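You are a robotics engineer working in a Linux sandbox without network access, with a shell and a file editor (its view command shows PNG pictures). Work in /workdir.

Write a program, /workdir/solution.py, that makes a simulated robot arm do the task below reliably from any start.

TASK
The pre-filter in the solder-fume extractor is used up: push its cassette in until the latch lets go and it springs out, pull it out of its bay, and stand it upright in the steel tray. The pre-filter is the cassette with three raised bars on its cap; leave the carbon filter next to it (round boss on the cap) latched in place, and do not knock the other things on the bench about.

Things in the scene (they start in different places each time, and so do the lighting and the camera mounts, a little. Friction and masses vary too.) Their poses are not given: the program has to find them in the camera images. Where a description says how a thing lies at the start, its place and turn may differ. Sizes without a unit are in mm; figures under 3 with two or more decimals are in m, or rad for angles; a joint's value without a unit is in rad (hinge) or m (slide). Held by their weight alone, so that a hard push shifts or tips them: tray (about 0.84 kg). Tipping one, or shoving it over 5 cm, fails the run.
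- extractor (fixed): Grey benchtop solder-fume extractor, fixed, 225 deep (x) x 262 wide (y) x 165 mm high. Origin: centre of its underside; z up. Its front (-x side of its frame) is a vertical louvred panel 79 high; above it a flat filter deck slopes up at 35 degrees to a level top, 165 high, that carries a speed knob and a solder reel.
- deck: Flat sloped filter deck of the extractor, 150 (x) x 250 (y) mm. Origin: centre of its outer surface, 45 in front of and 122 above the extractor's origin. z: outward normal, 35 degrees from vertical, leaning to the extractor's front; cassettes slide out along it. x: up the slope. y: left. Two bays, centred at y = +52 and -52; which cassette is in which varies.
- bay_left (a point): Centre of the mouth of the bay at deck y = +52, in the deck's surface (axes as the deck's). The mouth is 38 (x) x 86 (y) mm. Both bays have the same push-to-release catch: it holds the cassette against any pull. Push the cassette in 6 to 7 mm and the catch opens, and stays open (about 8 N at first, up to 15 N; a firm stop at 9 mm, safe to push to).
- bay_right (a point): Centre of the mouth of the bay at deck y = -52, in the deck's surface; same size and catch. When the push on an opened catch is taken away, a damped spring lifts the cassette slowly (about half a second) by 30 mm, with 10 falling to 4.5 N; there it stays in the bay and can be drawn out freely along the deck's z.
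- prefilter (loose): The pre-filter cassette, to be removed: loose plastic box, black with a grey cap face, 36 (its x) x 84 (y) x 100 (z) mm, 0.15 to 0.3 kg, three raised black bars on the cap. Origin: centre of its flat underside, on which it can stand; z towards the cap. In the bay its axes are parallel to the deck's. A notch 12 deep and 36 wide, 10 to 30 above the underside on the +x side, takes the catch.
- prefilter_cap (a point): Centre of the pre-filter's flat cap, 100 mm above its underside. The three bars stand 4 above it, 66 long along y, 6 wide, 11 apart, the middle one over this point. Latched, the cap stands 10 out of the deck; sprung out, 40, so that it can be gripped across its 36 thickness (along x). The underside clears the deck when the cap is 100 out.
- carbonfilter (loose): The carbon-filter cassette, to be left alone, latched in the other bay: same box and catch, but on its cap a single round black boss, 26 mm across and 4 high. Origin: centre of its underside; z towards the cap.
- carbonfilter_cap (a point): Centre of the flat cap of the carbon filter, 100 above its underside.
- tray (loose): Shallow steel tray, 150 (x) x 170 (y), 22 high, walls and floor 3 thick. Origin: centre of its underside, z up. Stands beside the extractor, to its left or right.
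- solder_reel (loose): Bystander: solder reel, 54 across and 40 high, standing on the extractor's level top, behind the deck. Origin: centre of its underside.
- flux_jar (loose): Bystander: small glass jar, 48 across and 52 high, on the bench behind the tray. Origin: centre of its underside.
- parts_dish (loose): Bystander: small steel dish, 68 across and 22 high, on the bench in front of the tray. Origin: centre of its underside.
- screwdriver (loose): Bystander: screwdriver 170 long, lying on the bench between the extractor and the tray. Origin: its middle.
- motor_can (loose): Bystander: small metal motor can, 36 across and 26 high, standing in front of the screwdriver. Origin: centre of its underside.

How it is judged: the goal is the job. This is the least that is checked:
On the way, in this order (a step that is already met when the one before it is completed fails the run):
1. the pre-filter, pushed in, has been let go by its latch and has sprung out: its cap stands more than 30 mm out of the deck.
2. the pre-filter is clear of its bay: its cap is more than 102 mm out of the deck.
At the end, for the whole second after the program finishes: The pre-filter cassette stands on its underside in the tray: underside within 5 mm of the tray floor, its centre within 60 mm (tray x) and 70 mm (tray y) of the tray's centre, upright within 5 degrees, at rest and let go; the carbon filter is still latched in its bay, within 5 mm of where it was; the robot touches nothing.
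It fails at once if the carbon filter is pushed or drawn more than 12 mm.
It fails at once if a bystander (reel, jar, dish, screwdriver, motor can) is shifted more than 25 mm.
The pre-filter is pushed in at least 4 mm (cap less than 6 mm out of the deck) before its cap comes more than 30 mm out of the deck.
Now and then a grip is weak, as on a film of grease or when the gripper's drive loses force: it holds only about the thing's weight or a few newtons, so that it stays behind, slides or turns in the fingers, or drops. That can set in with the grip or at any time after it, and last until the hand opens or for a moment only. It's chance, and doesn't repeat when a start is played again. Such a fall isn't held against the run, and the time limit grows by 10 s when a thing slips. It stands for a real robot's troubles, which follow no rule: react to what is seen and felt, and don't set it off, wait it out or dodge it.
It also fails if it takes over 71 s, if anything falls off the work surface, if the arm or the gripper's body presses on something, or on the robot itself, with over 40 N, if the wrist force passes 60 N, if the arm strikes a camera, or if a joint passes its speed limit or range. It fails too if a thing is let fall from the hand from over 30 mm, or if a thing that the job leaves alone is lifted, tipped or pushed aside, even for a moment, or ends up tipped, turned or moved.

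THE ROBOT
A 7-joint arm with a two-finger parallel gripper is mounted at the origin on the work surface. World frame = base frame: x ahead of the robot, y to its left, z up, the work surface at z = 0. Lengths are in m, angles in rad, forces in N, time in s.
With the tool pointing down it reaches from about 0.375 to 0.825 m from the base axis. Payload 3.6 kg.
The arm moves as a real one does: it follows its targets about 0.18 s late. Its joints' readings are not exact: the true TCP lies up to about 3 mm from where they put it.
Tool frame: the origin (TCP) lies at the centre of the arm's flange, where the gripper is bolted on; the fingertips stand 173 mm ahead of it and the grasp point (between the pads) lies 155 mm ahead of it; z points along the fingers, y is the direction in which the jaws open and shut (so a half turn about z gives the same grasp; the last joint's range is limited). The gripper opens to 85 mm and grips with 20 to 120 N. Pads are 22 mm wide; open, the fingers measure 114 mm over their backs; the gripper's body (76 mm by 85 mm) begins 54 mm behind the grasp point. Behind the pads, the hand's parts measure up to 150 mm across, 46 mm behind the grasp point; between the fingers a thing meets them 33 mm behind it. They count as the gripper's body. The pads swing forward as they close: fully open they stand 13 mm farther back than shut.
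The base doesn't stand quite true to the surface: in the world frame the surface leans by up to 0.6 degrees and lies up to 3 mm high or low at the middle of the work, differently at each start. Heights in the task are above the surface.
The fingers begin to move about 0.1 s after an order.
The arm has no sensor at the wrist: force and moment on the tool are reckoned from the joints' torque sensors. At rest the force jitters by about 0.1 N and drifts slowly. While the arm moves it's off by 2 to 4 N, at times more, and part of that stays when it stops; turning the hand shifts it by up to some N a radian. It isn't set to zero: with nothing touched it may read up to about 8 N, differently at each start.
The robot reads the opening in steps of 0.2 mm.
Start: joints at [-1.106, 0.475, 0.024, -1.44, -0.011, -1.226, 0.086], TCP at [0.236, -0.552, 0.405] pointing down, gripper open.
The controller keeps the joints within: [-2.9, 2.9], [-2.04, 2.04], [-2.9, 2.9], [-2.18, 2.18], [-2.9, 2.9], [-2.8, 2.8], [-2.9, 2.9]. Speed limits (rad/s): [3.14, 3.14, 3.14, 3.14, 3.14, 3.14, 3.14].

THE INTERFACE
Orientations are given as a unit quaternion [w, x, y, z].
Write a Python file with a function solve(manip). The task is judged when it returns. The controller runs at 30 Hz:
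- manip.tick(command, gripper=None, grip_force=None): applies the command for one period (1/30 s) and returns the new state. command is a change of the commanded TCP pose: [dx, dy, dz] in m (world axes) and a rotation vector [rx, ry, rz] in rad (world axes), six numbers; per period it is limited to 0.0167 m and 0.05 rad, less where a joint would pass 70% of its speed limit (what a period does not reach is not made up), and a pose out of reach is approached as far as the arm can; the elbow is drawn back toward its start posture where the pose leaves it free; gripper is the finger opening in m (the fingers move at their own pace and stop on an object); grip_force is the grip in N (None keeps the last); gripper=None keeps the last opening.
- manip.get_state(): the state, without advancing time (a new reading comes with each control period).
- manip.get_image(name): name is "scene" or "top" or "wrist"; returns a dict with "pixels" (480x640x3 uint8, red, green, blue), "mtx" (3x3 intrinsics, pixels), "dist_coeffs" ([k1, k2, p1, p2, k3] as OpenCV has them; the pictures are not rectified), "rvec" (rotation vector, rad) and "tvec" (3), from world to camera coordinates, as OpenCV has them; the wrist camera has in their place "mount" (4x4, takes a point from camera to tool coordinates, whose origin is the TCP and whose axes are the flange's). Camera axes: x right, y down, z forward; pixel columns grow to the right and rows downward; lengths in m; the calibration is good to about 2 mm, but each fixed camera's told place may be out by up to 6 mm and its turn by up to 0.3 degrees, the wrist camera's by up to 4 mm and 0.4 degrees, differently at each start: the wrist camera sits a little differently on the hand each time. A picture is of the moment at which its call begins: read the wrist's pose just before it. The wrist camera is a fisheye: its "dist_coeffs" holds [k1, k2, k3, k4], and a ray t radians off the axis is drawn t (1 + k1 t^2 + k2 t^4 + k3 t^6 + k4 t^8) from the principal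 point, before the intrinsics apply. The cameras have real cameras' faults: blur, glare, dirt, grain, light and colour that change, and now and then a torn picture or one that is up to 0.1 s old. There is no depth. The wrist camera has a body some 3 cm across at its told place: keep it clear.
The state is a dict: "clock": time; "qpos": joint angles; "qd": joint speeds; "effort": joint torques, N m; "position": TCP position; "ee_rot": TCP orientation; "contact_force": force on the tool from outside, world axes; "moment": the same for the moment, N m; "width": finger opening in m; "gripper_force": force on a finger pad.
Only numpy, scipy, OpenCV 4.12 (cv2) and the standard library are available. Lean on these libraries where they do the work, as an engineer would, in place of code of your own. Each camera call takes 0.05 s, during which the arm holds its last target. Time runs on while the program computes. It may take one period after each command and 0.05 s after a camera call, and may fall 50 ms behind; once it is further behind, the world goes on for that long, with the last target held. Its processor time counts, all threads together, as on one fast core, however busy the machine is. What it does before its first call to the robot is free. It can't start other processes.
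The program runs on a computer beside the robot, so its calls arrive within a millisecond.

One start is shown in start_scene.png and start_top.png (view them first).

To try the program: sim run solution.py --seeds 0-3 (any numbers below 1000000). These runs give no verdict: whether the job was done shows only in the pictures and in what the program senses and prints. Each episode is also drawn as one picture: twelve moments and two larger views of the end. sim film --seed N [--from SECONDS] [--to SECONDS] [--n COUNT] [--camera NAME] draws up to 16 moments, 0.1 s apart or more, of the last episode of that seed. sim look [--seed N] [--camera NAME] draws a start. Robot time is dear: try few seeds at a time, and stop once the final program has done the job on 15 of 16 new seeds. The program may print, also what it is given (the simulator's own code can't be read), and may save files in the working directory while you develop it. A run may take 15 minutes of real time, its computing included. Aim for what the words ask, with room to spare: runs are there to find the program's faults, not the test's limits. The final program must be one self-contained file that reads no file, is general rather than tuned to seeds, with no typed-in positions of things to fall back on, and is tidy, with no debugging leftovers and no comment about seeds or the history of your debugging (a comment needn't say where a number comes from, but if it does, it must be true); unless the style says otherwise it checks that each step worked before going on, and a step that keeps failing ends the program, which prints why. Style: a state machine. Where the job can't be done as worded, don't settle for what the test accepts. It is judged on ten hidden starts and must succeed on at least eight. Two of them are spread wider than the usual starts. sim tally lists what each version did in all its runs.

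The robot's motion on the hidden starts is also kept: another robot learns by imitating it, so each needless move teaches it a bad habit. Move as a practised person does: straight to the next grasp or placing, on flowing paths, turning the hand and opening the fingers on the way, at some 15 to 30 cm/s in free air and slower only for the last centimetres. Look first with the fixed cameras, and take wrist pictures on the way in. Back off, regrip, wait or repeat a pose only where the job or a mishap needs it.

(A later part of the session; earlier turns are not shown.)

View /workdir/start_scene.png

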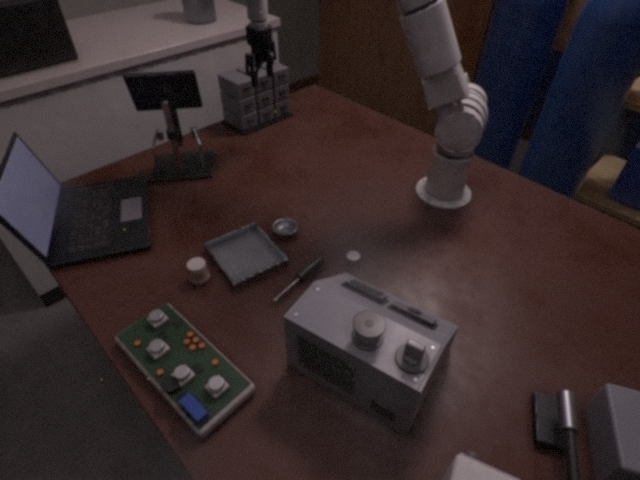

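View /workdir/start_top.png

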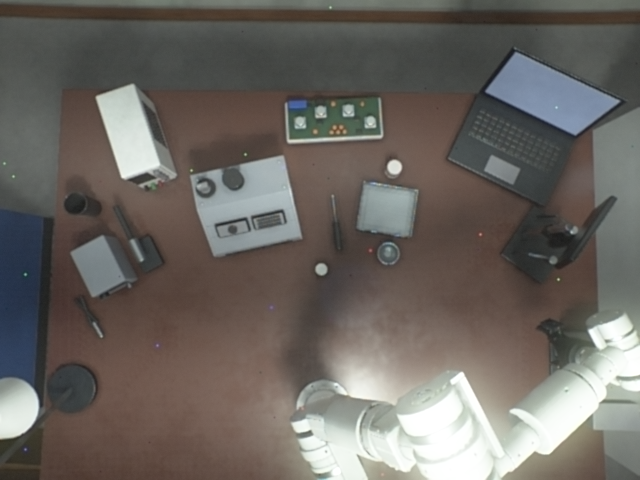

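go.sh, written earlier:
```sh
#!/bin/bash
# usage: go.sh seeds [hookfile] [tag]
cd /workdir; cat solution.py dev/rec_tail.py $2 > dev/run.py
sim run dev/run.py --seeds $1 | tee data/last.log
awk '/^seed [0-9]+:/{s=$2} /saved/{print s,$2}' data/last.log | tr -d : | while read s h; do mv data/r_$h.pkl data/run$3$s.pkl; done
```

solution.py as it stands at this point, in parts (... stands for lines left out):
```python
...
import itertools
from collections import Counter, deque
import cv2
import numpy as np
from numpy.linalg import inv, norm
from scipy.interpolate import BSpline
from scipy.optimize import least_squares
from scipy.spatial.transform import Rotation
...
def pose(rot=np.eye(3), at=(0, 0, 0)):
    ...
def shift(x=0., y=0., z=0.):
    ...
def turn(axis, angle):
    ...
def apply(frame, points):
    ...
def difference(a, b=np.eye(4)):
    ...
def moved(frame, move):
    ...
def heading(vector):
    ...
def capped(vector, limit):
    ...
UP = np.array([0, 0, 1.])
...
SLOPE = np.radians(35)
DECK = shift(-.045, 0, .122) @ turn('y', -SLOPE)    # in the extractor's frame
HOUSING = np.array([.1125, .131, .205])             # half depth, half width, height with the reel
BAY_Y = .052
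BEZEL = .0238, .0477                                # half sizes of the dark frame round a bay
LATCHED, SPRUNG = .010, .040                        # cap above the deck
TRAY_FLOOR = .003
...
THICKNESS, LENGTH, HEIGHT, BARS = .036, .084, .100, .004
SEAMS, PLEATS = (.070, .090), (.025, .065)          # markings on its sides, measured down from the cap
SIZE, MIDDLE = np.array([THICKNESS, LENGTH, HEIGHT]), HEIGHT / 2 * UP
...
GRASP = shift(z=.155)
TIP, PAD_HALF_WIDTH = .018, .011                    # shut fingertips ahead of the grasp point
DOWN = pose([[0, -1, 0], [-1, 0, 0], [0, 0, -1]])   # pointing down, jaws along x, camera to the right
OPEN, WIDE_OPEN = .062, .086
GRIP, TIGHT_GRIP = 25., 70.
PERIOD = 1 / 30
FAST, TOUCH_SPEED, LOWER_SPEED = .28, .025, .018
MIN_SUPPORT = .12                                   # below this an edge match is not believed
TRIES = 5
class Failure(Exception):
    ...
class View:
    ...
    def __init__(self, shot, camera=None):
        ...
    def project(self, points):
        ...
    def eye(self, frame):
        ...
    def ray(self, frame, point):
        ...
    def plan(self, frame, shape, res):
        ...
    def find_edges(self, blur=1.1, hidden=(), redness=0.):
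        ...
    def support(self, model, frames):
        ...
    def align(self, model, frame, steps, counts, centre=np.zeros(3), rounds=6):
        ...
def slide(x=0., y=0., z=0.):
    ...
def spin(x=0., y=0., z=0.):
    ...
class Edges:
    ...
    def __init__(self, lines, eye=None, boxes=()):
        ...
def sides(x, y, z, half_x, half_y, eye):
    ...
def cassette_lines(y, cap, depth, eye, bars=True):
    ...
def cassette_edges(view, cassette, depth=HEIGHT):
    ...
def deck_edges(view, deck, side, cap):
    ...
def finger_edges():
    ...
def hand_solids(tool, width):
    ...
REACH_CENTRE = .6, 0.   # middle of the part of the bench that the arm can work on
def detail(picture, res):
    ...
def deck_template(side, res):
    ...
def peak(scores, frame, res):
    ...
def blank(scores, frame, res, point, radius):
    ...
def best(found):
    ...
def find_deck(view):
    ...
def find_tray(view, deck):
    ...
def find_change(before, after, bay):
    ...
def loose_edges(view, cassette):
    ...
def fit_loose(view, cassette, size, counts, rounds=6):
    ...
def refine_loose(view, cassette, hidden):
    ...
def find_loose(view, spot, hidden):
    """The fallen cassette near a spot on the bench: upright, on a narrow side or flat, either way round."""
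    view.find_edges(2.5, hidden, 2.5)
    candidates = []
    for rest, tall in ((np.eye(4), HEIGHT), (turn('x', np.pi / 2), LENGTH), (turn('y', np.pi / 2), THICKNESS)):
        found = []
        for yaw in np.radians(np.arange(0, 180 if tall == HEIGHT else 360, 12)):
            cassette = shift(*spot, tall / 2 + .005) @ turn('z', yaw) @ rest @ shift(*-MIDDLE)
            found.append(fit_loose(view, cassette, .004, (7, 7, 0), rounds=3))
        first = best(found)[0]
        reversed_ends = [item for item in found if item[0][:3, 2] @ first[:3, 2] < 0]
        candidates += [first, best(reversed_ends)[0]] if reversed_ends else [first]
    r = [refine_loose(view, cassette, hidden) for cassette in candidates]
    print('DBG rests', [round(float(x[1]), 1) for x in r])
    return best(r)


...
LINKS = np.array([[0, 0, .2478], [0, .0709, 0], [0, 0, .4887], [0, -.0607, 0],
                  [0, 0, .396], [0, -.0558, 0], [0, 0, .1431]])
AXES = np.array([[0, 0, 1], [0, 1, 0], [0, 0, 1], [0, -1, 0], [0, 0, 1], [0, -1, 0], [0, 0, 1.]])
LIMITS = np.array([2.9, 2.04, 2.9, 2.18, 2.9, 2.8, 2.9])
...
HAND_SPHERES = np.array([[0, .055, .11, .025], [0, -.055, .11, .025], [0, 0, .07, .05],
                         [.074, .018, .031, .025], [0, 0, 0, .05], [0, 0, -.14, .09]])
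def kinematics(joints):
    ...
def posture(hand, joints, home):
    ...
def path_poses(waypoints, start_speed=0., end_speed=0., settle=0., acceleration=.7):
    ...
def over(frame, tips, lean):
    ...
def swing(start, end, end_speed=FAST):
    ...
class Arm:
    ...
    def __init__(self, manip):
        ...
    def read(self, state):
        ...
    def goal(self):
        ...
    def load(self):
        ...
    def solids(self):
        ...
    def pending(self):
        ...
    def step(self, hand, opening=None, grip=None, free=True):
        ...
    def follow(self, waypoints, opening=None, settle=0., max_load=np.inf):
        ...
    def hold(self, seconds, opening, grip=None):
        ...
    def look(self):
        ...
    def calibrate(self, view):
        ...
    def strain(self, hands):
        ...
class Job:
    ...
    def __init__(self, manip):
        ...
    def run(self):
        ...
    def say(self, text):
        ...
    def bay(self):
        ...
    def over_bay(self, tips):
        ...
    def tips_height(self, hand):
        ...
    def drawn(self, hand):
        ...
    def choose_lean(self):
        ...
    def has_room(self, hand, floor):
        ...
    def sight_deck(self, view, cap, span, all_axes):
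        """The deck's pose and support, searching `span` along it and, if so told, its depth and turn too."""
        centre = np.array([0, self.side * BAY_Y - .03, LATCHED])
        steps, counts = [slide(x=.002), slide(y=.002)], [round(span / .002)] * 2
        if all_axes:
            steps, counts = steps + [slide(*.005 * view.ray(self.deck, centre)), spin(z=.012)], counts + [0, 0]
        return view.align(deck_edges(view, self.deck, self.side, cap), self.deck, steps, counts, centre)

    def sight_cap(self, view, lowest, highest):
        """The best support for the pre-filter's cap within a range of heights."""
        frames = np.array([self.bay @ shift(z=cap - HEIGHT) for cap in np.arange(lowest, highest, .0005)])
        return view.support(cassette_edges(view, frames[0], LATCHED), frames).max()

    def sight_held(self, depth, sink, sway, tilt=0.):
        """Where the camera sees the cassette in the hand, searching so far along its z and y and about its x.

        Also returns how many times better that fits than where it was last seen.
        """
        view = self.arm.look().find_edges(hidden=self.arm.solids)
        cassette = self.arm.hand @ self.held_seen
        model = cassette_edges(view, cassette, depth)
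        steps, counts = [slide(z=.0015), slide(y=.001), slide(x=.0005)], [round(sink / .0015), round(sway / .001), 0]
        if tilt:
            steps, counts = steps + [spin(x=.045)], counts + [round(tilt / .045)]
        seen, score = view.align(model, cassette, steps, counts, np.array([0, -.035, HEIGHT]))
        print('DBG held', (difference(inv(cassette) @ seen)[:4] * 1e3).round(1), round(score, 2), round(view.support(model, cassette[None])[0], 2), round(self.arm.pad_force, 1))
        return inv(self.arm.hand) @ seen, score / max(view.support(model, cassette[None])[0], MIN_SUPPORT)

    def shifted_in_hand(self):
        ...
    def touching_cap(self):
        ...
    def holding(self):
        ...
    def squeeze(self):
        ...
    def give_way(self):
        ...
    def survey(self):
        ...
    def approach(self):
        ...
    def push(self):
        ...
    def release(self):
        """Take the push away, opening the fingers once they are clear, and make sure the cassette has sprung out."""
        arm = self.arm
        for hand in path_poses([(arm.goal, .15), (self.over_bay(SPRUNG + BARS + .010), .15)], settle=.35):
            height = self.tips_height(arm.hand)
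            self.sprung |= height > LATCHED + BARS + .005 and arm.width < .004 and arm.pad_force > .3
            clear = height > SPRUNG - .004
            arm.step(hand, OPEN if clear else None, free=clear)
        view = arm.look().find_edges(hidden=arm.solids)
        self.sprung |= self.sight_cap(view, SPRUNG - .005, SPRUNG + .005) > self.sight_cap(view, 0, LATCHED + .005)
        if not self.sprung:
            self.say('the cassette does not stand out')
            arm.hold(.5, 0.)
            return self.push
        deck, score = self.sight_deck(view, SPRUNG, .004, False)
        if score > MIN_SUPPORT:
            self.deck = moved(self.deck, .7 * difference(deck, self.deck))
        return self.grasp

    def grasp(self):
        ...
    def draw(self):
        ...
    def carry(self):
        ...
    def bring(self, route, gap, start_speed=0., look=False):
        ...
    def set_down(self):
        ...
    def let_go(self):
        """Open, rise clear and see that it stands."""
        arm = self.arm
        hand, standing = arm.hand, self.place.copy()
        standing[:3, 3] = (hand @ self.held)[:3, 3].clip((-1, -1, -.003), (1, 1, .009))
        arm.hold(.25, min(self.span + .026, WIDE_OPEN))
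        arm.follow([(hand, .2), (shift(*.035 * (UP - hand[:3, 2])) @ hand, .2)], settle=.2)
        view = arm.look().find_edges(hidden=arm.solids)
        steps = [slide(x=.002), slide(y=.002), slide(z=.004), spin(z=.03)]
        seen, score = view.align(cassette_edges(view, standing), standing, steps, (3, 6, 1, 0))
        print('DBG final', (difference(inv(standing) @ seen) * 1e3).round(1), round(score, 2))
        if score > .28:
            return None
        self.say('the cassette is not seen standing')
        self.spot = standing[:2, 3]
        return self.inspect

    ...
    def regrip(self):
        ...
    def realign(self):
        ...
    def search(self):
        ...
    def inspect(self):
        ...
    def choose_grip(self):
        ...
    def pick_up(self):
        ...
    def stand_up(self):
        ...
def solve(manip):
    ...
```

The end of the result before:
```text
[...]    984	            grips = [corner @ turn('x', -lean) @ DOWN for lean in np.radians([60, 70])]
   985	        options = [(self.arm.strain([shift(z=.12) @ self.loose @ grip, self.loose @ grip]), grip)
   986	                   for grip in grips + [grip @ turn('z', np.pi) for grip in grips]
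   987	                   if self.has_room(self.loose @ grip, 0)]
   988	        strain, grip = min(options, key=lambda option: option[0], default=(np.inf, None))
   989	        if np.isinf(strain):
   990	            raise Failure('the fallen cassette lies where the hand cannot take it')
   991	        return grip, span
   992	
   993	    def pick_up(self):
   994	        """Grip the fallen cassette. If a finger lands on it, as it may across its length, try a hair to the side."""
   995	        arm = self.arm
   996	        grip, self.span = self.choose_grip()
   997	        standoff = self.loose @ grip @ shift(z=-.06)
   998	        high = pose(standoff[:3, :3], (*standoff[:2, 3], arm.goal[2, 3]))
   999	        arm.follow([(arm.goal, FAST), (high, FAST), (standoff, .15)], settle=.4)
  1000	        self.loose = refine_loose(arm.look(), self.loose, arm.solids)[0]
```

```bash
cd /workdir && cat -n solution.py | sed -n '745,753p;995,1100p'; cat dev/go.sh; cat dev/hook2.py; sim tally
```

```text
   745	            return self.survey
   746	        self.say(f'deck at {self.deck[:2, 3].round(3)}, tray at {self.tray[:2, 3].round(3)}, '
   747	                 f'pre-filter on the {"left" if self.side > 0 else "right"}')
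   748	        return self.approach
   749	
   750	    def approach(self):
   751	        """Swing to the bay and go down its axis, shutting the fingers and taking pictures on the way."""
   752	        arm = self.arm
   753	        self.lean = self.choose_lean()
   995	        arm = self.arm
   996	        grip, self.span = self.choose_grip()
   997	        standoff = self.loose @ grip @ shift(z=-.06)
   998	        high = pose(standoff[:3, :3], (*standoff[:2, 3], arm.goal[2, 3]))
   999	        arm.follow([(arm.goal, FAST), (high, FAST), (standoff, .15)], settle=.4)
  1000	        self.loose = refine_loose(arm.look(), self.loose, arm.solids)[0]
  1001	        print('DBG refined', apply(self.loose, MIDDLE).round(3), self.loose[2, :3].round(2))
  1002	        for aside in (0, .0009, -.0009, .0018, -.0018):
  1003	            hand = self.loose @ grip @ shift(y=aside)
  1004	            above = hand @ shift(z=-.04)
  1005	            arm.follow([(arm.goal, .1), (above, .1)], settle=.3)
  1006	            entered = arm.follow([(above, TOUCH_SPEED), (hand, TOUCH_SPEED)], settle=.2, max_load=8)
  1007	            print('DBG enter', aside, entered, ((inv(hand) @ arm.hand)[:3, 3] * 1e3).round(1))
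  1008	            if entered or (inv(hand) @ arm.hand)[2, 3] > -.008:
  1009	                arm.hold(.6, 0., TIGHT_GRIP)
  1010	                if abs(arm.width - self.span) < .004:
  1011	                    self.held, self.firm = inv(arm.hand) @ self.loose, 0.
  1012	                    return self.stand_up
  1013	                arm.hold(.6, WIDE_OPEN)
  1014	                break
  1015	        self.say('the fingers did not get round the cassette')
  1016	        arm.follow([(arm.goal, .1), (standoff, .2), (high, FAST)])
  1017	        return self.inspect
  1018	
  1019	    def stand_up(self):
  1020	        """Lift it and turn it upright over the tray, facing the way that suits the arm best."""
  1021	        arm = self.arm
  1022	        lifted = shift(z=.16) @ arm.goal
  1023	        options = []
  1024	        for yaw in np.radians(np.arange(0, 360, 30)):
  1025	            place = self.tray @ shift(z=TRAY_FLOOR) @ turn('z', yaw)
  1026	            hand = place @ inv(self.held)
  1027	            if self.has_room(hand, .02):
  1028	                wrist = apply(hand, -.3 * UP)   # best kept near the base, where the bench is free
  1029	                options.append((arm.strain([lifted, shift(z=.12) @ hand, hand]) + 8 * norm(wrist[:2]), place))
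  1030	        strain, self.place = min(options, key=lambda option: option[0], default=(np.inf, None))
  1031	        if np.isinf(strain):
  1032	            raise Failure('the arm cannot stand the cassette in the tray with this grip')
  1033	        above = self.place @ shift(z=.12) @ inv(self.held)
  1034	        route = [(arm.goal, .1), (lifted, .2), (moved(lifted, .5 * difference(above, lifted)), .2), (above, .2)]
  1035	        return self.bring([(hand @ self.held, speed) for hand, speed in route], gap=.02)
  1036	
  1037	
  1038	def solve(manip):
  1039	    try:
  1040	        Job(manip).run()
  1041	    except Failure as failure:
  1042	        print(f'stopped: {failure}')
#!/bin/bash
# usage: go.sh seeds [hookfile] [tag]
cd /workdir; cat solution.py dev/rec_tail.py $2 > dev/run.py
sim run dev/run.py --seeds $1 | tee data/last.log
awk '/^seed [0-9]+:/{s=$2} /saved/{print s,$2}' data/last.log | tr -d : | while read s h; do mv data/r_$h.pkl data/run$3$s.pkl; done
def HOOK(r):
    import hashlib
    tick=r.tick;st={}
    def t(c,g=None,f=None):
        j=r.job
        if j.held is not None and 'done' not in st:
            if 'frac' not in st:
                st['frac']=(int(hashlib.md5(j.tray.tobytes()).hexdigest()[:4],16)%100)/100
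                st['frac']=FRAC(st['frac']);st['d0']=norm((j.bay-j.tray)[:2,3]);print('HOOK frac',st['frac'])
            p=(j.arm.hand@j.held)[:3,3]
            if 't0' not in st and j.drawn(j.arm.hand)>.02 or 't0' not in st and p[2]<.1 and norm(p[:2]-j.bay[:2,3])>.15: st['out']=1
            if 't0' not in st and 'out' in st and 1-norm(p[:2]-j.tray[:2,3])/st['d0']>st['frac']-.1:
                st['t0']=j.arm.clock;print('HOOK drop at',p.round(3))
            if 't0' in st:
                g=.038 if j.arm.clock<st['t0']+.3 else 0.
                if g==0: st['done']=1
        return tick(c,g,f)
    r.tick=t
FRAC=lambda u:u*1.05
FRAC=lambda u:.35+.6*u
versions 1-1: 2 runs
version 2, dev/grab.py: 22 runs, on seeds 2-23; peak wrist force 0 N, highest fall 0 mm, largest shift of a thing to be left alone 0 mm
version 3, dev/probe.py: 1 runs, on seeds 5; peak wrist force 45 N, highest fall 0 mm, largest shift of a thing to be left alone 0 mm
version 4, dev/run.py: 2 runs, on seeds 0,5; peak wrist force 13 N, highest fall 0 mm, largest shift of a thing to be left alone 0 mm
version 5, dev/run.py: 8 runs, on seeds 1-4,6-9; peak wrist force 16 N, highest fall 0 mm, largest shift of a thing to be left alone 0 mm
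version 6, dev/run.py: 6 runs, on seeds 10-15; peak wrist force 22 N, highest fall 0 mm, largest shift of a thing to be left alone 0 mm
version 7, dev/run.py: 8 runs, on seeds 0-7; peak wrist force 18 N, highest fall 109 mm, largest shift of a thing to be left alone 75 mm
version 8, dev/run.py: 8 runs, on seeds 100-107; peak wrist force 18 N, highest fall 0 mm, largest shift of a thing to be left alone 0 mm
version 9, dev/run.py: 6 runs, on seeds 16-21; peak wrist force 40 N, highest fall 103 mm, largest shift of a thing to be left alone 130 mm
version 10, dev/run.py: 1 runs, on seeds 19; peak wrist force 13 N, highest fall 0 mm, largest shift of a thing to be left alone 0 mm
version 11, dev/run.py: 1 runs, on seeds 17; peak wrist force 41 N, highest fall 108 mm, largest shift of a thing to be left alone 28 mm
version 12, dev/run.py: 2 runs, on seeds 17-18; peak wrist force 20 N, highest fall 85 mm, largest shift of a thing to be left alone 142 mm
version 13, dev/run.py: 4 runs, on seeds 20-23; peak wrist force 26 N, highest fall 102 mm, largest shift of a thing to be left alone 30 mm
The program as it stands hasn't run.
```

```bash
cd /workdir && cp solution.py dev/v3_dbg.py && python3 - <<'E'
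import re
s=open('solution.py').read()
s=s.replace("""    r = [refine_loose(view, cassette, hidden) for cassette in candidates]
    print('DBG rests', [round(float(x[1]), 1) for x in r])
    return best(r)
""","""    return best(refine_loose(view, cassette, hidden) for cassette in candidates)
""")
s=re.sub(r"^ *print\('DBG.*\n","",s,flags=re.M)
s=s.replace("""        seen, score = view.align(cassette_edges(view, standing), standing, steps, (3, 6, 1, 0))
""","""        _, score = view.align(cassette_edges(view, standing), standing, steps, (3, 6, 1, 0))
""")
s=s.replace("""        self.loose = refine_loose(arm.look(), self.loose, arm.solids)[0]
        for aside in (0, .0009, -.0009, .0018, -.0018):
            hand = self.loose @ grip @ shift(y=aside)
""","""        self.loose = refine_loose(arm.look(), self.loose, arm.solids)[0]
        for aside in (0, .0009, -.0009, .0018, -.0018):
            hand = self.loose @ grip @ shift(y=aside)
            if not self.has_room(hand, -.003):
                break
""")
open('solution.py','w').write(s)
E
grep -n DBG solution.py; python3 -m pyflakes solution.py 2>&1 | head; awk 'length>120{print FILENAME": "FNR": "length}' solution.py; python3 -c "import ast;ast.parse(open('solution.py').read())"; cat dev/rec_tail.py; ls data | head -100; ls dev
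```

```text

_solve=solve
def solve(manip):
    import pickle,hashlib
    class Rec:
        def __init__(s): s.log=[];s.pics=[]
        def tick(s,c,g=None,f=None):
            st=manip.tick(c,g,f);s.log.append((st,np.array(c),g,f));return st
        def get_state(s): return manip.get_state()
        def get_image(s,n):
            st=manip.get_state();im=manip.get_image(n);s.pics.append((n,st,im,{k:v for k,v in vars(s.job).items() if isinstance(v,(np.ndarray,int,float))},s.job.arm.mount_error.copy()));return im
    r=Rec();r.job=Job(r)
    if 'HOOK' in globals(): HOOK(r)
    try: r.job.run()
    except Failure as e: print('stopped:',e)
    finally:
        h=hashlib.md5(np.asarray(r.pics[0][2]['tvec']).tobytes()).hexdigest()[:6]
        pickle.dump(dict(log=r.log,pics=r.pics),open(f'/workdir/data/r_{h}.pkl','wb'));print('saved',h)
grab.log
last.log
map.txt
probe.pkl
probe5.pkl
run0.pkl
run1.pkl
run10.pkl
run100.pkl
run101.pkl
run102.pkl
run103.pkl
run104.pkl
run105.pkl
run106.pkl
run107.pkl
run11.pkl
run12.pkl
run13.pkl
run14.pkl
run15.pkl
run19.pkl
run2.pkl
run3.pkl
run4.pkl
run5.pkl
run6.pkl
run7.pkl
run8.pkl
run9.pkl
rund0.pkl
rund1.pkl
rund16.pkl
rund17.pkl
rund18.pkl
rund19.pkl
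rund2.pkl
rund20.pkl
rund21.pkl
rund22.pkl
rund23.pkl
rund3.pkl
rund4.pkl
rund5.pkl
rund6.pkl
rund7.pkl
s0.pkl
s1.pkl
s10.pkl
s11.pkl
s12.pkl
s13.pkl
s14.pkl
s15.pkl
s16.pkl
s17.pkl
s18.pkl
s19.pkl
s2.pkl
s20.pkl
s21.pkl
s22.pkl
s23.pkl
s3.pkl
s4.pkl
s5.pkl
s6.pkl
s7.pkl
s8.pkl
s9.pkl
arm.py
go.sh
grab.py
hook2.py
hook_drop.py
kin.py
mont.py
probe.py
probe_tail.py
rec_tail.py
rect.py
run.py
show.py
t1.py
t10.py
t11.py
t12.py
t13.py
t14.py
t15.py
t16.py
t17.py
t18.py
t2.py
t3.py
t4.py
t5.py
t6.py
t7.py
t8.py
t9.py
v2.py
v3_dbg.py
vis.py
```

```bash
cd /workdir && cat > dev/t19.py <<'E'
import sys,pickle,itertools;sys.path.insert(0,'/workdir')
from solution import *
g=np.array(list(itertools.product(np.linspace(-.018,.018,5),np.linspace(-.042,.042,9),[0,.01,.02,.04])))
def boxd(p,lo,hi): return norm(np.maximum(np.maximum(lo-p,p-hi),0),axis=1)
for s in list(range(100,108))+[19]:
    d=pickle.load(open(f'data/run{s}.pkl','rb'));j=d['pics'][-1][3]
    deck,held,tray,side=j['deck'],j['held'],j['tray'],j['side']
    out=False;m=[1,1,1];tend=d['pics'][-1][1]['clock']
    for st,c,gr,f in d['log']:
        if not(.03<st['width']<.04): continue
        hand=pose(Rotation.from_quat(st['ee_rot'],scalar_first=True).as_matrix(),st['position'])@GRASP
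        C=hand@held;P=apply(C,g);Pd=apply(inv(deck),P)
        if (inv(deck)@C)[2,3]>.012: out=True
        if not out: continue
        m[0]=min(m[0],boxd(Pd,np.array([-.075,-.131,-.1]),np.array([.075,.131,0])).min())
        m[1]=min(m[1],boxd(Pd,np.array([-.018,-side*.052-.042,0]),np.array([.018,-side*.052+.042,.014])).min())
        Pt=apply(inv(tray),P);r=np.abs(Pt[:,:2]).max(1)
        m[2]=min(m[2],np.hypot(np.maximum(np.abs(r-.079)-.007,0),np.maximum(Pt[:,2]-.022,0)).min())
    print(s,side,np.sign((inv(deck)@tray)[1,3]),(np.array(m)*1e3).round(1))
E
python3 dev/t19.py
```

```text
100 1 -1.0 [ 0.  12.2 29.5]
101 -1 1.0 [ 0.  13.5 23.9]
102 -1 -1.0 [ 0.  13.9 27.1]
103 1 1.0 [ 0.  12.6 29. ]
104 1 -1.0 [ 0.  12.1 29.4]
105 -1 -1.0 [ 0.  13.  28.3]
106 -1 1.0 [ 0.  13.6 29.3]
107 1 -1.0 [ 0.  10.9 29.2]
19 -1 1.0 [ 0.  14.1 21.5]
```

```bash
cd /workdir && sed -i "s/if not(.03<st\['width'\]<.04): continue/if not(.03<st['width']<.04 and st['gripper_force']>10): continue/" dev/t19.py && python3 dev/t19.py
```

```text
100 1 -1.0 [13.2 12.2 29.5]
101 -1 1.0 [11.2 13.5 23.9]
102 -1 -1.0 [12.1 14.4 27.1]
103 1 1.0 [12.  12.6 29. ]
104 1 -1.0 [13.1 12.1 29.4]
105 -1 -1.0 [11.8 13.1 28.3]
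106 -1 1.0 [12.2 13.6 29.3]
107 1 -1.0 [11.4 10.9 29.2]
19 -1 1.0 [12.9 14.1 21.5]
```

```bash
cd /workdir && md5sum solution.py && sim run solution.py --seeds 200-203 2>&1 | tee data/final1.log
```

```text
432e3275dbb973bfee52301245dc1d09  solution.py
seed 200: ran (15.28 s, 0.33 s of it while the program computed)
  peaks (forces smoothed over 0.04 s; joint_speed as a share of its limit): {'wrist_N': 15.86, 'joint_speed': 0.45}
  printed:
      0.0 s  survey
      0.0 s  deck at [0.539 0.236], tray at [ 0.503 -0.112], pre-filter on the left
      0.0 s  approach
      5.9 s  push
      6.8 s  release
      7.7 s  grasp
      8.7 s  draw
      9.6 s  carry
     12.2 s  set_down
     12.8 s  let_go
     13.9 s  the pre-filter stands in the tray
seed 201: ran (15.48 s, 0.23 s of it while the program computed)
  peaks (forces smoothed over 0.04 s; joint_speed as a share of its limit): {'wrist_N': 14.33, 'joint_speed': 0.38}
  printed:
      0.0 s  survey
      0.0 s  deck at [0.567 0.226], tray at [ 0.633 -0.252], pre-filter on the left
      0.0 s  approach
      5.6 s  push
      6.3 s  release
      7.2 s  grasp
      8.2 s  draw
      9.1 s  carry
     12.2 s  set_down
     13.0 s  let_go
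     14.1 s  the pre-filter stands in the tray
seed 202: ran (14.83 s, 0.28 s of it while the program computed)
  peaks (forces smoothed over 0.04 s; joint_speed as a share of its limit): {'wrist_N': 13.16, 'joint_speed': 0.68}
  printed:
      0.0 s  survey
      0.0 s  deck at [0.524 0.215], tray at [ 0.434 -0.344], pre-filter on the right
      0.0 s  approach
      5.0 s  push
      5.7 s  release
      6.7 s  grasp
      7.6 s  draw
      8.5 s  carry
     11.5 s  set_down
     12.3 s  let_go
     13.5 s  the pre-filter stands in the tray
seed 203: ran (17.01 s, 0.38 s of it while the program computed)
  peaks (forces smoothed over 0.04 s; joint_speed as a share of its limit): {'wrist_N': 14.5, 'joint_speed': 0.42}
  printed:
      0.0 s  survey
      0.0 s  deck at [0.551 0.233], tray at [ 0.454 -0.146], pre-filter on the left
      0.0 s  approach
      5.9 s  push
      6.7 s  release
      7.6 s  the cassette does not stand out
      8.2 s  push
      8.8 s  release
      9.4 s  grasp
     10.4 s  draw
     11.3 s  carry
     14.0 s  set_down
     14.5 s  let_go
     15.7 s  the pre-filter stands in the tray
seed 200 drawn, picture: /workdir/pics/film_75_200.png
seed 201 drawn, picture: /workdir/pics/film_75_201.png
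seed 202 drawn, picture: /workdir/pics/film_75_202.png
seed 203 drawn, picture: /workdir/pics/film_75_203.png
4 run
```

View /workdir/pics/film_75_203.png

```bash
cd /workdir && sim film --seed 203 --from 6.0 --to 9.6 --n 16 --camera wrist
```

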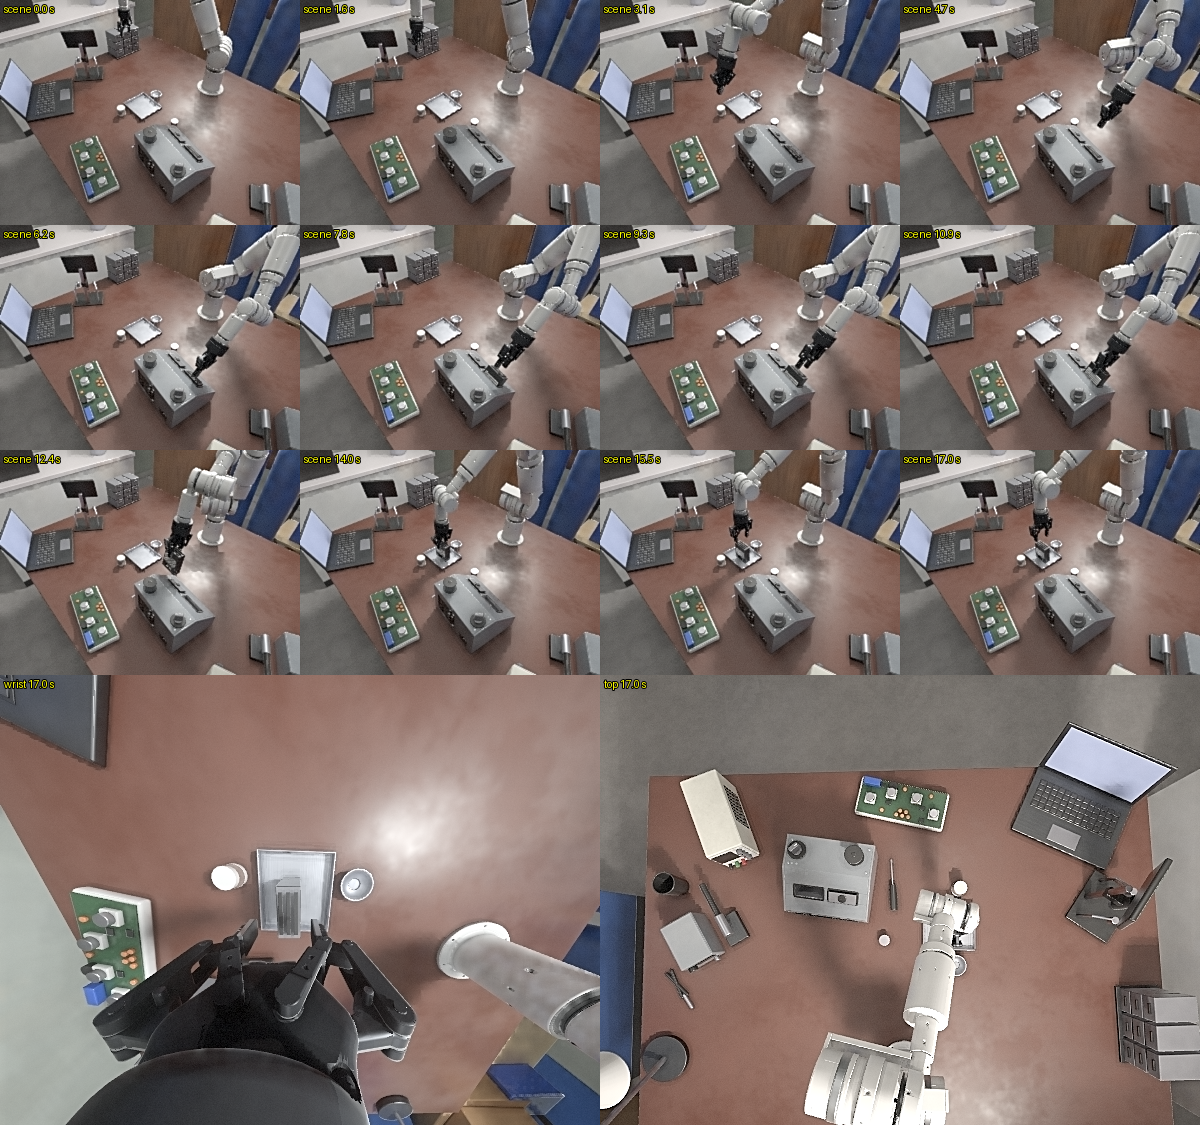

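```text
picture: /workdir/pics/part_2_203.png
```

View /workdir/pics/part_2_203.png

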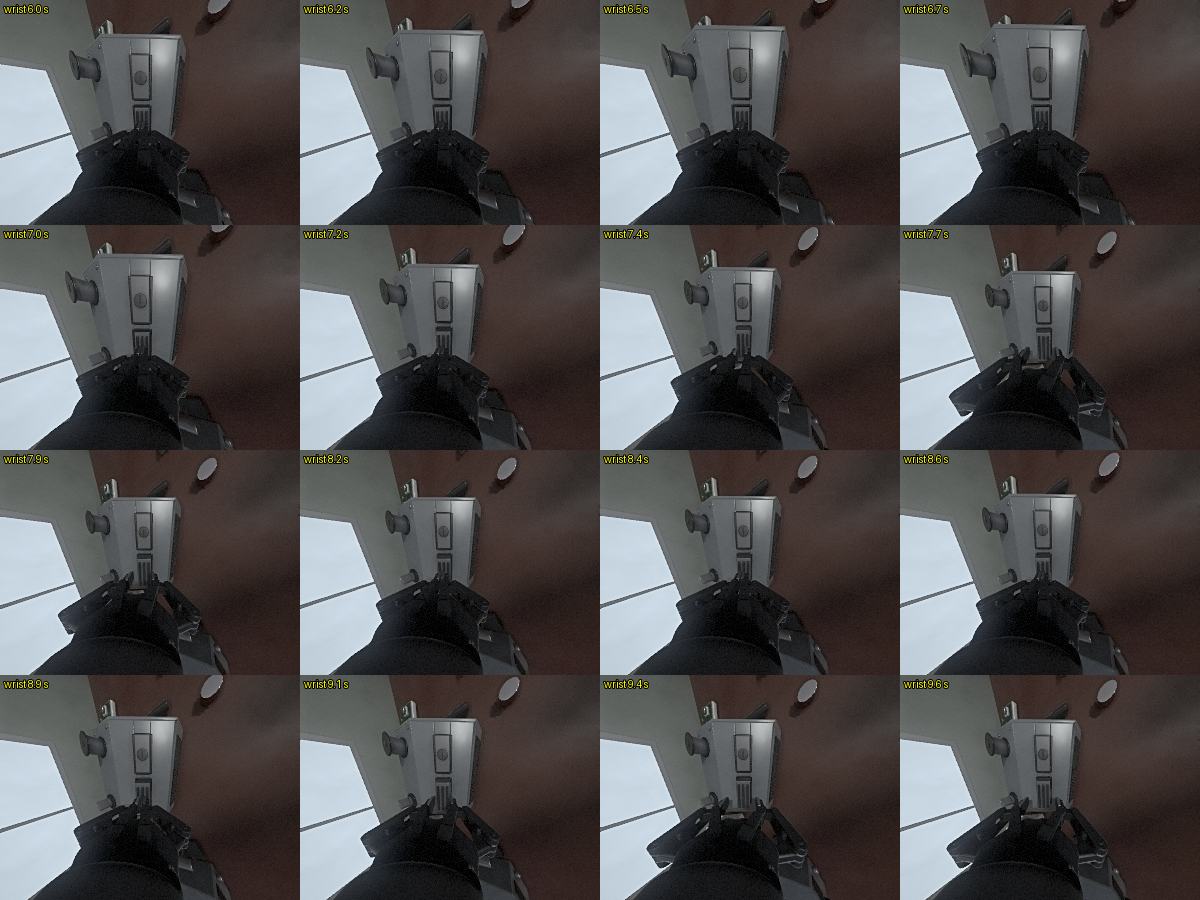

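```bash
cd /workdir && cat dev/v3_dbg.py dev/rec_tail.py > dev/run.py && sim run dev/run.py --seeds 203 | tee data/last.log && awk '/^seed [0-9]+:/{s=$2} /saved/{print s,$2}' data/last.log | tr -d : | while read s h; do mv data/r_$h.pkl data/run$s.pkl; done; cat dev/show.py
```

```text
seed 203: ran (16.87 s, 0.24 s of it while the program computed)
  peaks (forces smoothed over 0.04 s; joint_speed as a share of its limit): {'wrist_N': 14.5, 'joint_speed': 0.42}
  printed:
      0.0 s  survey
      0.0 s  deck at [0.551 0.233], tray at [ 0.454 -0.146], pre-filter on the left
      0.0 s  approach
    DBG deck [ 0.  -9.2 -4.   0.9] 0.62 [0.5 0.  0.3]
    DBG deck [0.5 0.3 2.3 2. ] 0.52 [0.4 0.1 0.2]
    DBG deck [ 0.2  0.2 -0.8 -3.5] 0.47 [0.4 0.  0.2]
      5.8 s  push
    DBG touch 0.0191 0.0087 14.7
      6.5 s  release
      7.5 s  the cassette does not stand out
      8.0 s  push
      8.6 s  release
      9.3 s  grasp
    DBG grasp 0.0356 32.6 [ 0. -0. 24.] [ 1.9 -7.5  2.9]
    DBG held [-0.4  1.5 -4.4  0. ] 0.28 0.2 32.6
     10.3 s  draw
    DBG held [-0.2  0.   0.3 -0. ] 0.31 0.3 32.1
     11.2 s  carry
    DBG held [  0.6  -1.1  -2.9 -22.4] 0.34 0.26 32.2
     13.9 s  set_down
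    DBG down [ 0.4528 -0.1459  0.0076]
     14.4 s  let_go
    DBG final [ 0.4  1.5 -7.8  0.   0.  -0.6] 0.51
     15.5 s  the pre-filter stands in the tray
    saved 677550
seed 203 drawn, picture: /workdir/pics/film_76_203.png
1 run
import sys,pickle;sys.path.insert(0,'.')
from solution import *
def tool(s): return pose(Rotation.from_quat(s['ee_rot'],scalar_first=True).as_matrix(),s['position'])
def load(tag): return pickle.load(open(f'data/run{tag}.pkl','rb'))
def view(p):
    n,s,im,j,me=p
    return View(im,tool(s)@shift(*me)@im['mount']) if n=='wrist' else View(im)
def draw(im,v,model,T,c,k=1,o=(0,0)):
    for seg in v.project(apply(T,model.points)):
        cv2.polylines(im,[np.int32(((seg-o)*k+(k-1)/2)*16)],False,c,1,cv2.LINE_AA,4)
def sheet(ims,cols,name='pics/r.png'):
    ims=ims+[0*ims[0]]*(-len(ims)%cols)
    cv2.imwrite(name,np.vstack([np.hstack(ims[i:i+cols]) for i in range(0,len(ims),cols)]))
if __name__=='__main__':
    ims=[]
    for tag in sys.argv[1:]:
        for p in load(tag)['pics']:
            if p[0]!='wrist': continue
            v=view(p);im=v.pixels[...,::-1].copy()
            for c in hand_solids(tool(p[1]),p[1]['width']): cv2.polylines(im,[cv2.convexHull(v.project(c).astype(np.int32))],True,(0,160,0))
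            im=im[20:420,130:430].copy();cv2.putText(im,'%s %.1f'%(tag,p[1]['clock']),(5,15),0,.5,(0,255,255));ims.append(im)
    sheet(ims,7)
```

```bash
cd /workdir && cat > dev/t20.py <<'E'
import sys;sys.path.insert(0,'dev')
from show import *
ims=[]
for tag in sys.argv[1:]:
    d=load(tag);W=[p for p in d['pics'] if p[0]=='wrist']
    p=W[3];n,s,im,j,me=p
    if s['width']<.02: print(tag,'narrow',s['width'])
    v=view(p).find_edges(hidden=hand_solids(tool(s),s['width']))
    bay=j['deck']@shift(y=j['side']*BAY_Y)
    caps=np.arange(0,.05,.002)
    fr=np.array([bay@shift(z=c-HEIGHT) for c in caps])
    hi=np.array([bay@shift(z=c-HEIGHT) for c in np.arange(.035,.045,.0005)]);lo=np.array([bay@shift(z=c-HEIGHT) for c in np.arange(0,.015,.0005)])
    a,b=v.support(cassette_edges(v,hi[0],LATCHED),hi).max(),v.support(cassette_edges(v,lo[0],LATCHED),lo).max()
    # felt
    lean=j['lean'];F=[]
    for st,c,g,f in d['log']:
        if s['clock']-1.05<st['clock']<s['clock']:
            h=((tool(st)@GRASP)-over(bay,0,lean))[:3,3]@bay[:3,2]
            F.append((h*1e3,st['gripper_force'],np.array(st['contact_force'])@bay[:3,2],st['width']*1e3))
    F=np.array(F);felt=((F[:,0]>19)&(F[:,1]>.3)&(F[:,3]<4)).sum()
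    print(tag,'lean',round(np.degrees(lean)),'seen %.2f %.2f'%(a,b),'felt',felt)
    if len(sys.argv)<4:
        print(F.round(1));print(v.support(cassette_edges(v,hi[0],LATCHED),fr).round(2))
        for T in (bay@shift(z=SPRUNG-HEIGHT),bay@shift(z=LATCHED-HEIGHT)):
            I=cv2.resize(np.uint8(np.clip(v.pixels[150:330,220:400,::-1]*2.,0,255)),None,fx=3,fy=3,interpolation=cv2.INTER_CUBIC)
            if not ims: ims.append(I.copy())
            draw(I,v,cassette_edges(v,T,LATCHED),T,(0,255,0),3,(220,150));ims.append(I)
if ims: sheet(ims,3)
E
python3 dev/t20.py 203; python3 dev/t20.py 0 1 2 3 4 5 6 7 8 9 10 11 12 13 14 15 19 100 101 102 103 104 105 106 107 d16 d17 d18 d20 d21 d22 d23 2>&1 | tail -40
```

View /workdir/pics/r.png

```text
203 lean 0 seen 0.23 0.26 felt 0
[[ 6.1  6.8 15.8  0. ]
 [ 5.8  6.8 14.5  0. ]
 [ 5.5  6.8 15.   0. ]
 [ 5.3  6.8 15.6  0. ]
 [ 5.1  6.8 15.6  0. ]
 [ 4.9  6.8 16.1  0. ]
 [ 4.8  6.7 15.6  0. ]
 [ 4.8  5.2 12.8  0. ]
 [ 4.9  4.6 11.3  0. ]
 [ 5.1  4.2 10.3  0. ]
 [ 5.7  3.7  8.2  0. ]
 [ 7.1  3.2  6.5  0. ]
 [ 9.5  2.3  3.3  0. ]
 [12.8  1.6  4.9  0. ]
 [16.7  0.9  1.7  0. ]
 [21.1  0.1 -0.6  0. ]
 [25.8  0.  -0.3  0. ]
 [30.6  0.   1.7  0. ]
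 [35.2  0.   1.7  0. ]
 [39.5  0.   1.9  0. ]
 [43.4  0.   0.6  0. ]
 [46.8  0.   0.2  0. ]
 [49.7  0.  -0.8  0. ]
 [51.9  0.   1.1  3.6]
 [53.   0.   0.2  8.4]
 [53.6  0.  -0.1 13.4]
 [53.9  0.  -0.8 18.3]
 [54.   0.  -0.6 23.3]
 [54.   0.  -0.6 28.3]
 [53.9  0.   0.4 33.3]
 [53.8  0.   0.2 38.3]]
[0.13 0.14 0.16 0.18 0.21 0.24 0.26 0.26 0.26 0.25 0.25 0.27 0.29 0.34
 0.33 0.27 0.21 0.22 0.23 0.21 0.21 0.22 0.19 0.17 0.16]
8 lean 12 seen 0.24 0.31 felt 0
9 narrow 0.0
9 lean 0 seen 0.12 0.13 felt 0
10 narrow 0.0
10 lean 0 seen 0.12 0.32 felt 0
11 narrow 0.0
11 lean 0 seen 0.12 0.38 felt 0
12 narrow 0.0
12 lean -24 seen 0.09 0.46 felt 0
13 narrow 0.0
13 lean -24 seen 0.15 0.44 felt 0
14 narrow 0.0
14 lean -12 seen 0.09 0.40 felt 0
15 narrow 0.0
15 lean 0 seen 0.10 0.36 felt 0
19 lean -24 seen 0.46 0.23 felt 1
100 narrow 0.0
100 lean 0 seen 0.07 0.31 felt 0
101 narrow 0.0
101 lean -12 seen 0.13 0.42 felt 0
102 narrow 0.0
102 lean 0 seen 0.06 0.25 felt 0
103 narrow 0.0
103 lean 0 seen 0.09 0.32 felt 0
104 narrow 0.0
104 lean 0 seen 0.14 0.41 felt 0
105 narrow 0.0
105 lean 0 seen 0.15 0.36 felt 0
106 narrow 0.0
106 lean 0 seen 0.09 0.33 felt 0
107 narrow 0.0
107 lean 0 seen 0.10 0.36 felt 0
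d16 narrow 0.0
d16 lean -24 seen 0.12 0.51 felt 0
d17 lean 0 seen 0.33 0.27 felt 1
d18 lean -12 seen 0.34 0.18 felt 2
d20 lean -12 seen 0.38 0.25 felt 2
d21 lean 0 seen 0.42 0.21 felt 1
d22 lean 0 seen 0.39 0.30 felt 2
d23 lean 0 seen 0.36 0.28 felt 1
```

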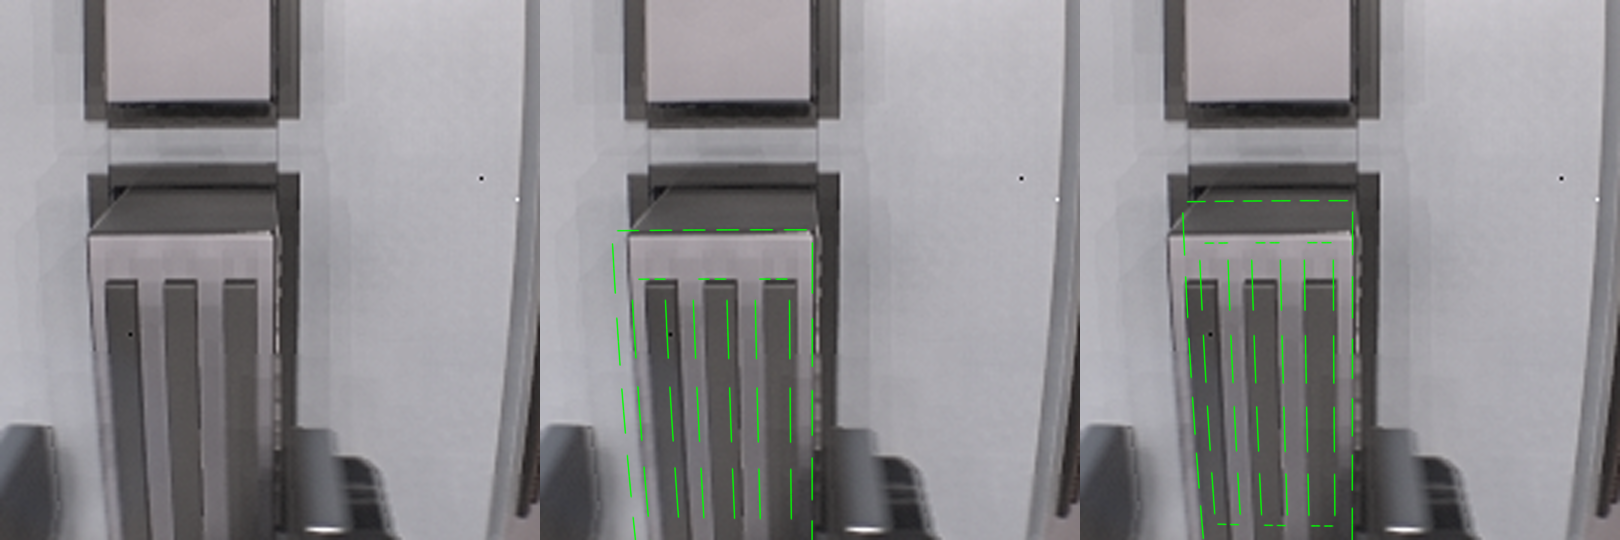

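```bash
cd /workdir && cat > dev/t21.py <<'E'
import sys;sys.path.insert(0,'dev')
from show import *
import time
def cap(v,bay,c,nx,ny,nz):
    T=bay@shift(z=c-HEIGHT)
    return v.align(cassette_edges(v,T,LATCHED),T,[slide(x=.001),slide(y=.0015),slide(z=.002)],(nx,ny,nz),rounds=2)[1]
def whole(v,j,c):
    centre=np.array([0,j['side']*BAY_Y-.03,LATCHED])
    return v.align(deck_edges(v,j['deck'],j['side'],c),j['deck'],[slide(x=.002),slide(y=.002)],[2,2],centre)[1]
for tag in sys.argv[1:]:
    d=load(tag);W=[p for p in d['pics'] if p[0]=='wrist']
    k=[i for i,p in enumerate(W) if p[1]['width']>.02 and p[1]['clock']>4]
    if not k: continue
    k=k[0];out=[]
    for p in (W[k],W[k-1]):
        n,s,im,j,me=p;j=W[k][3]
        v=view(p).find_edges(hidden=hand_solids(tool(s),s['width']))
        bay=j['deck']@shift(y=j['side']*BAY_Y)
        t=time.time()
        out.append('%.2f %.2f | %.2f %.2f | %.2f %.2f'%(cap(v,bay,SPRUNG,4,0,3),cap(v,bay,LATCHED,4,0,3),cap(v,bay,SPRUNG,4,2,2),cap(v,bay,LATCHED,4,2,2),whole(v,j,SPRUNG),whole(v,j,LATCHED)))
    print('%4s'%tag,'sprung:',out[0],'   latched:',out[1],round(time.time()-t,3))
E
python3 dev/t21.py 203 0 1 2 3 4 5 6 7 8 9 10 11 12 13 14 15 19 100 101 102 103 104 105 106 107 d16 d17 d18 d19 d20 d21 d22 d23
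```

```text
 203 sprung: 0.48 0.28 | 0.50 0.28 | 0.41 0.37    latched: 0.13 0.37 | 0.17 0.36 | 0.31 0.38 0.031
   0 sprung: 0.33 0.24 | 0.33 0.24 | 0.35 0.37    latched: 0.12 0.26 | 0.10 0.26 | 0.29 0.36 0.029
   1 sprung: 0.45 0.33 | 0.44 0.33 | 0.26 0.20    latched: 0.09 0.29 | 0.09 0.29 | 0.12 0.20 0.031
   2 sprung: 0.34 0.20 | 0.33 0.29 | 0.20 0.12    latched: 0.16 0.18 | 0.19 0.19 | 0.13 0.17 0.03
   3 sprung: 0.60 0.35 | 0.58 0.35 | 0.42 0.37    latched: 0.15 0.50 | 0.19 0.51 | 0.32 0.45 0.031
   4 sprung: 0.34 0.19 | 0.37 0.18 | 0.25 0.19    latched: 0.23 0.17 | 0.24 0.19 | 0.13 0.22 0.03
   5 sprung: 0.55 0.35 | 0.55 0.36 | 0.39 0.37    latched: 0.14 0.42 | 0.18 0.44 | 0.27 0.38 0.035
   6 sprung: 0.42 0.23 | 0.42 0.24 | 0.29 0.16    latched: 0.11 0.30 | 0.18 0.31 | 0.16 0.22 0.031
   7 sprung: 0.51 0.26 | 0.50 0.26 | 0.39 0.32    latched: 0.14 0.48 | 0.14 0.48 | 0.27 0.41 0.029
   8 sprung: 0.45 0.43 | 0.45 0.43 | 0.50 0.42    latched: 0.26 0.36 | 0.23 0.36 | 0.40 0.46 0.029
   9 sprung: 0.23 0.16 | 0.25 0.19 | 0.15 0.14    latched: 0.15 0.17 | 0.14 0.20 | 0.10 0.14 0.033
  10 sprung: 0.48 0.29 | 0.48 0.30 | 0.27 0.19    latched: 0.12 0.32 | 0.12 0.32 | 0.15 0.23 0.031
  11 sprung: 0.56 0.33 | 0.58 0.33 | 0.30 0.20    latched: 0.14 0.39 | 0.15 0.39 | 0.18 0.25 0.03
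  12 sprung: 0.58 0.26 | 0.58 0.26 | 0.43 0.37    latched: 0.18 0.47 | 0.14 0.48 | 0.33 0.46 0.033
  13 sprung: 0.59 0.33 | 0.59 0.33 | 0.48 0.40    latched: 0.21 0.46 | 0.23 0.48 | 0.33 0.44 0.032
  14 sprung: 0.54 0.26 | 0.54 0.27 | 0.46 0.40    latched: 0.16 0.42 | 0.16 0.42 | 0.34 0.46 0.032
  15 sprung: 0.50 0.33 | 0.51 0.32 | 0.31 0.21    latched: 0.16 0.36 | 0.23 0.38 | 0.18 0.26 0.032
  19 sprung: 0.55 0.26 | 0.56 0.26 | 0.43 0.33    latched: 0.16 0.50 | 0.16 0.50 | 0.22 0.33 0.03
 100 sprung: 0.43 0.30 | 0.50 0.29 | 0.46 0.38    latched: 0.12 0.33 | 0.20 0.35 | 0.35 0.44 0.031
 101 sprung: 0.59 0.31 | 0.59 0.31 | 0.35 0.26    latched: 0.20 0.45 | 0.14 0.45 | 0.20 0.30 0.031
 102 sprung: 0.28 0.20 | 0.32 0.20 | 0.22 0.17    latched: 0.10 0.25 | 0.15 0.25 | 0.14 0.21 0.032
 103 sprung: 0.49 0.36 | 0.49 0.34 | 0.45 0.47    latched: 0.12 0.34 | 0.20 0.34 | 0.37 0.47 0.034
 104 sprung: 0.59 0.39 | 0.59 0.38 | 0.58 0.48    latched: 0.15 0.41 | 0.16 0.41 | 0.42 0.52 0.031
 105 sprung: 0.39 0.34 | 0.48 0.34 | 0.29 0.23    latched: 0.21 0.38 | 0.31 0.39 | 0.20 0.27 0.03
 106 sprung: 0.52 0.39 | 0.52 0.39 | 0.32 0.25    latched: 0.14 0.35 | 0.23 0.35 | 0.18 0.26 0.032
 107 sprung: 0.38 0.33 | 0.42 0.34 | 0.45 0.40    latched: 0.16 0.35 | 0.23 0.35 | 0.37 0.45 0.034
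 d16 sprung: 0.57 0.27 | 0.57 0.27 | 0.43 0.32    latched: 0.24 0.51 | 0.25 0.51 | 0.30 0.43 0.032
 d17 sprung: 0.43 0.31 | 0.46 0.32 | 0.48 0.42    latched: 0.14 0.33 | 0.23 0.33 | 0.38 0.45 0.032
 d18 sprung: 0.50 0.21 | 0.50 0.21 | 0.35 0.24    latched: 0.13 0.32 | 0.15 0.32 | 0.19 0.26 0.031
 d19 sprung: 0.58 0.25 | 0.57 0.25 | 0.42 0.29    latched: 0.22 0.49 | 0.25 0.49 | 0.23 0.32 0.031
 d20 sprung: 0.51 0.26 | 0.50 0.26 | 0.42 0.38    latched: 0.15 0.37 | 0.14 0.40 | 0.33 0.43 0.032
 d21 sprung: 0.48 0.36 | 0.50 0.35 | 0.51 0.44    latched: 0.17 0.37 | 0.28 0.37 | 0.41 0.49 0.032
 d22 sprung: 0.44 0.39 | 0.44 0.38 | 0.25 0.22    latched: 0.10 0.31 | 0.12 0.31 | 0.15 0.22 0.034
 d23 sprung: 0.38 0.33 | 0.47 0.33 | 0.28 0.17    latched: 0.15 0.31 | 0.26 0.34 | 0.16 0.22 0.037
```

```bash
cd /workdir && python3 - <<'E'
s=open('solution.py').read()
a=s.index("    def sight_cap(");b=s.index("    def sight_held(")
s=s[:a]+'''    def sight_cap(self, view, cap):
        """The support for the pre-filter's cap standing about so far out of the deck."""
        cassette = self.bay @ shift(z=cap - HEIGHT)
        steps = [slide(x=.001), slide(y=.0015), slide(z=.002)]
        return view.align(cassette_edges(view, cassette, LATCHED), cassette, steps, (4, 2, 2), rounds=2)[1]

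'''+s[b:]
old="        self.sprung |= self.sight_cap(view, SPRUNG - .005, SPRUNG + .005) > self.sight_cap(view, 0, LATCHED + .005)\n"
assert old in s
s=s.replace(old,"        self.sprung = self.sprung or self.sight_cap(view, SPRUNG) > self.sight_cap(view, LATCHED)\n")
open('solution.py','w').write(s)
E
md5sum solution.py; sim run solution.py --seeds 300-303 2>&1 | tee data/final2.log
```

```text
9d49cc4671441cbbb00ad6959a6e5211  solution.py
seed 300: ran (12.77 s, 0.22 s of it while the program computed)
  peaks (forces smoothed over 0.04 s; joint_speed as a share of its limit): {'wrist_N': 13.21, 'joint_speed': 0.5}
  printed:
      0.0 s  survey
      0.0 s  deck at [ 0.54  -0.202], tray at [0.477 0.118], pre-filter on the left
      0.0 s  approach
      3.7 s  push
      4.7 s  release
      5.6 s  grasp
      6.6 s  draw
      7.5 s  carry
      9.6 s  set_down
     10.3 s  let_go
     11.4 s  the pre-filter stands in the tray
seed 301: ran (13.19 s, 0.31 s of it while the program computed)
  peaks (forces smoothed over 0.04 s; joint_speed as a share of its limit): {'wrist_N': 13.23, 'joint_speed': 0.37}
  printed:
      0.0 s  survey
      0.0 s  deck at [ 0.552 -0.23 ], tray at [0.459 0.147], pre-filter on the right
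      0.0 s  approach
      3.3 s  push
      4.4 s  release
      5.4 s  grasp
      6.4 s  draw
      7.3 s  carry
      9.9 s  set_down
     10.7 s  let_go
     11.8 s  the pre-filter stands in the tray
seed 302: ran (12.96 s, 0.24 s of it while the program computed)
  peaks (forces smoothed over 0.04 s; joint_speed as a share of its limit): {'wrist_N': 15.28, 'joint_speed': 0.46}
  printed:
      0.0 s  survey
      0.0 s  deck at [ 0.507 -0.24 ], tray at [0.501 0.237], pre-filter on the right
      0.0 s  approach
      3.1 s  push
      3.9 s  release
      4.8 s  grasp
      5.8 s  draw
      6.8 s  carry
      9.8 s  set_down
     10.5 s  let_go
     11.6 s  the pre-filter stands in the tray
seed 303: ran (13.52 s, 0.23 s of it while the program computed)
  peaks (forces smoothed over 0.04 s; joint_speed as a share of its limit): {'wrist_N': 14.52, 'joint_speed': 0.47}
  printed:
      0.0 s  survey
      0.0 s  deck at [ 0.549 -0.239], tray at [0.437 0.278], pre-filter on the left
      0.0 s  approach
      3.6 s  push
      4.6 s  release
      5.5 s  grasp
      6.5 s  draw
      7.4 s  carry
     10.2 s  set_down
     11.1 s  let_go
     12.2 s  the pre-filter stands in the tray
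seed 300 drawn, picture: /workdir/pics/film_80_300.png
seed 301 drawn, picture: /workdir/pics/film_80_301.png
seed 302 drawn, picture: /workdir/pics/film_80_302.png
seed 303 drawn, picture: /workdir/pics/film_80_303.png
4 run
```

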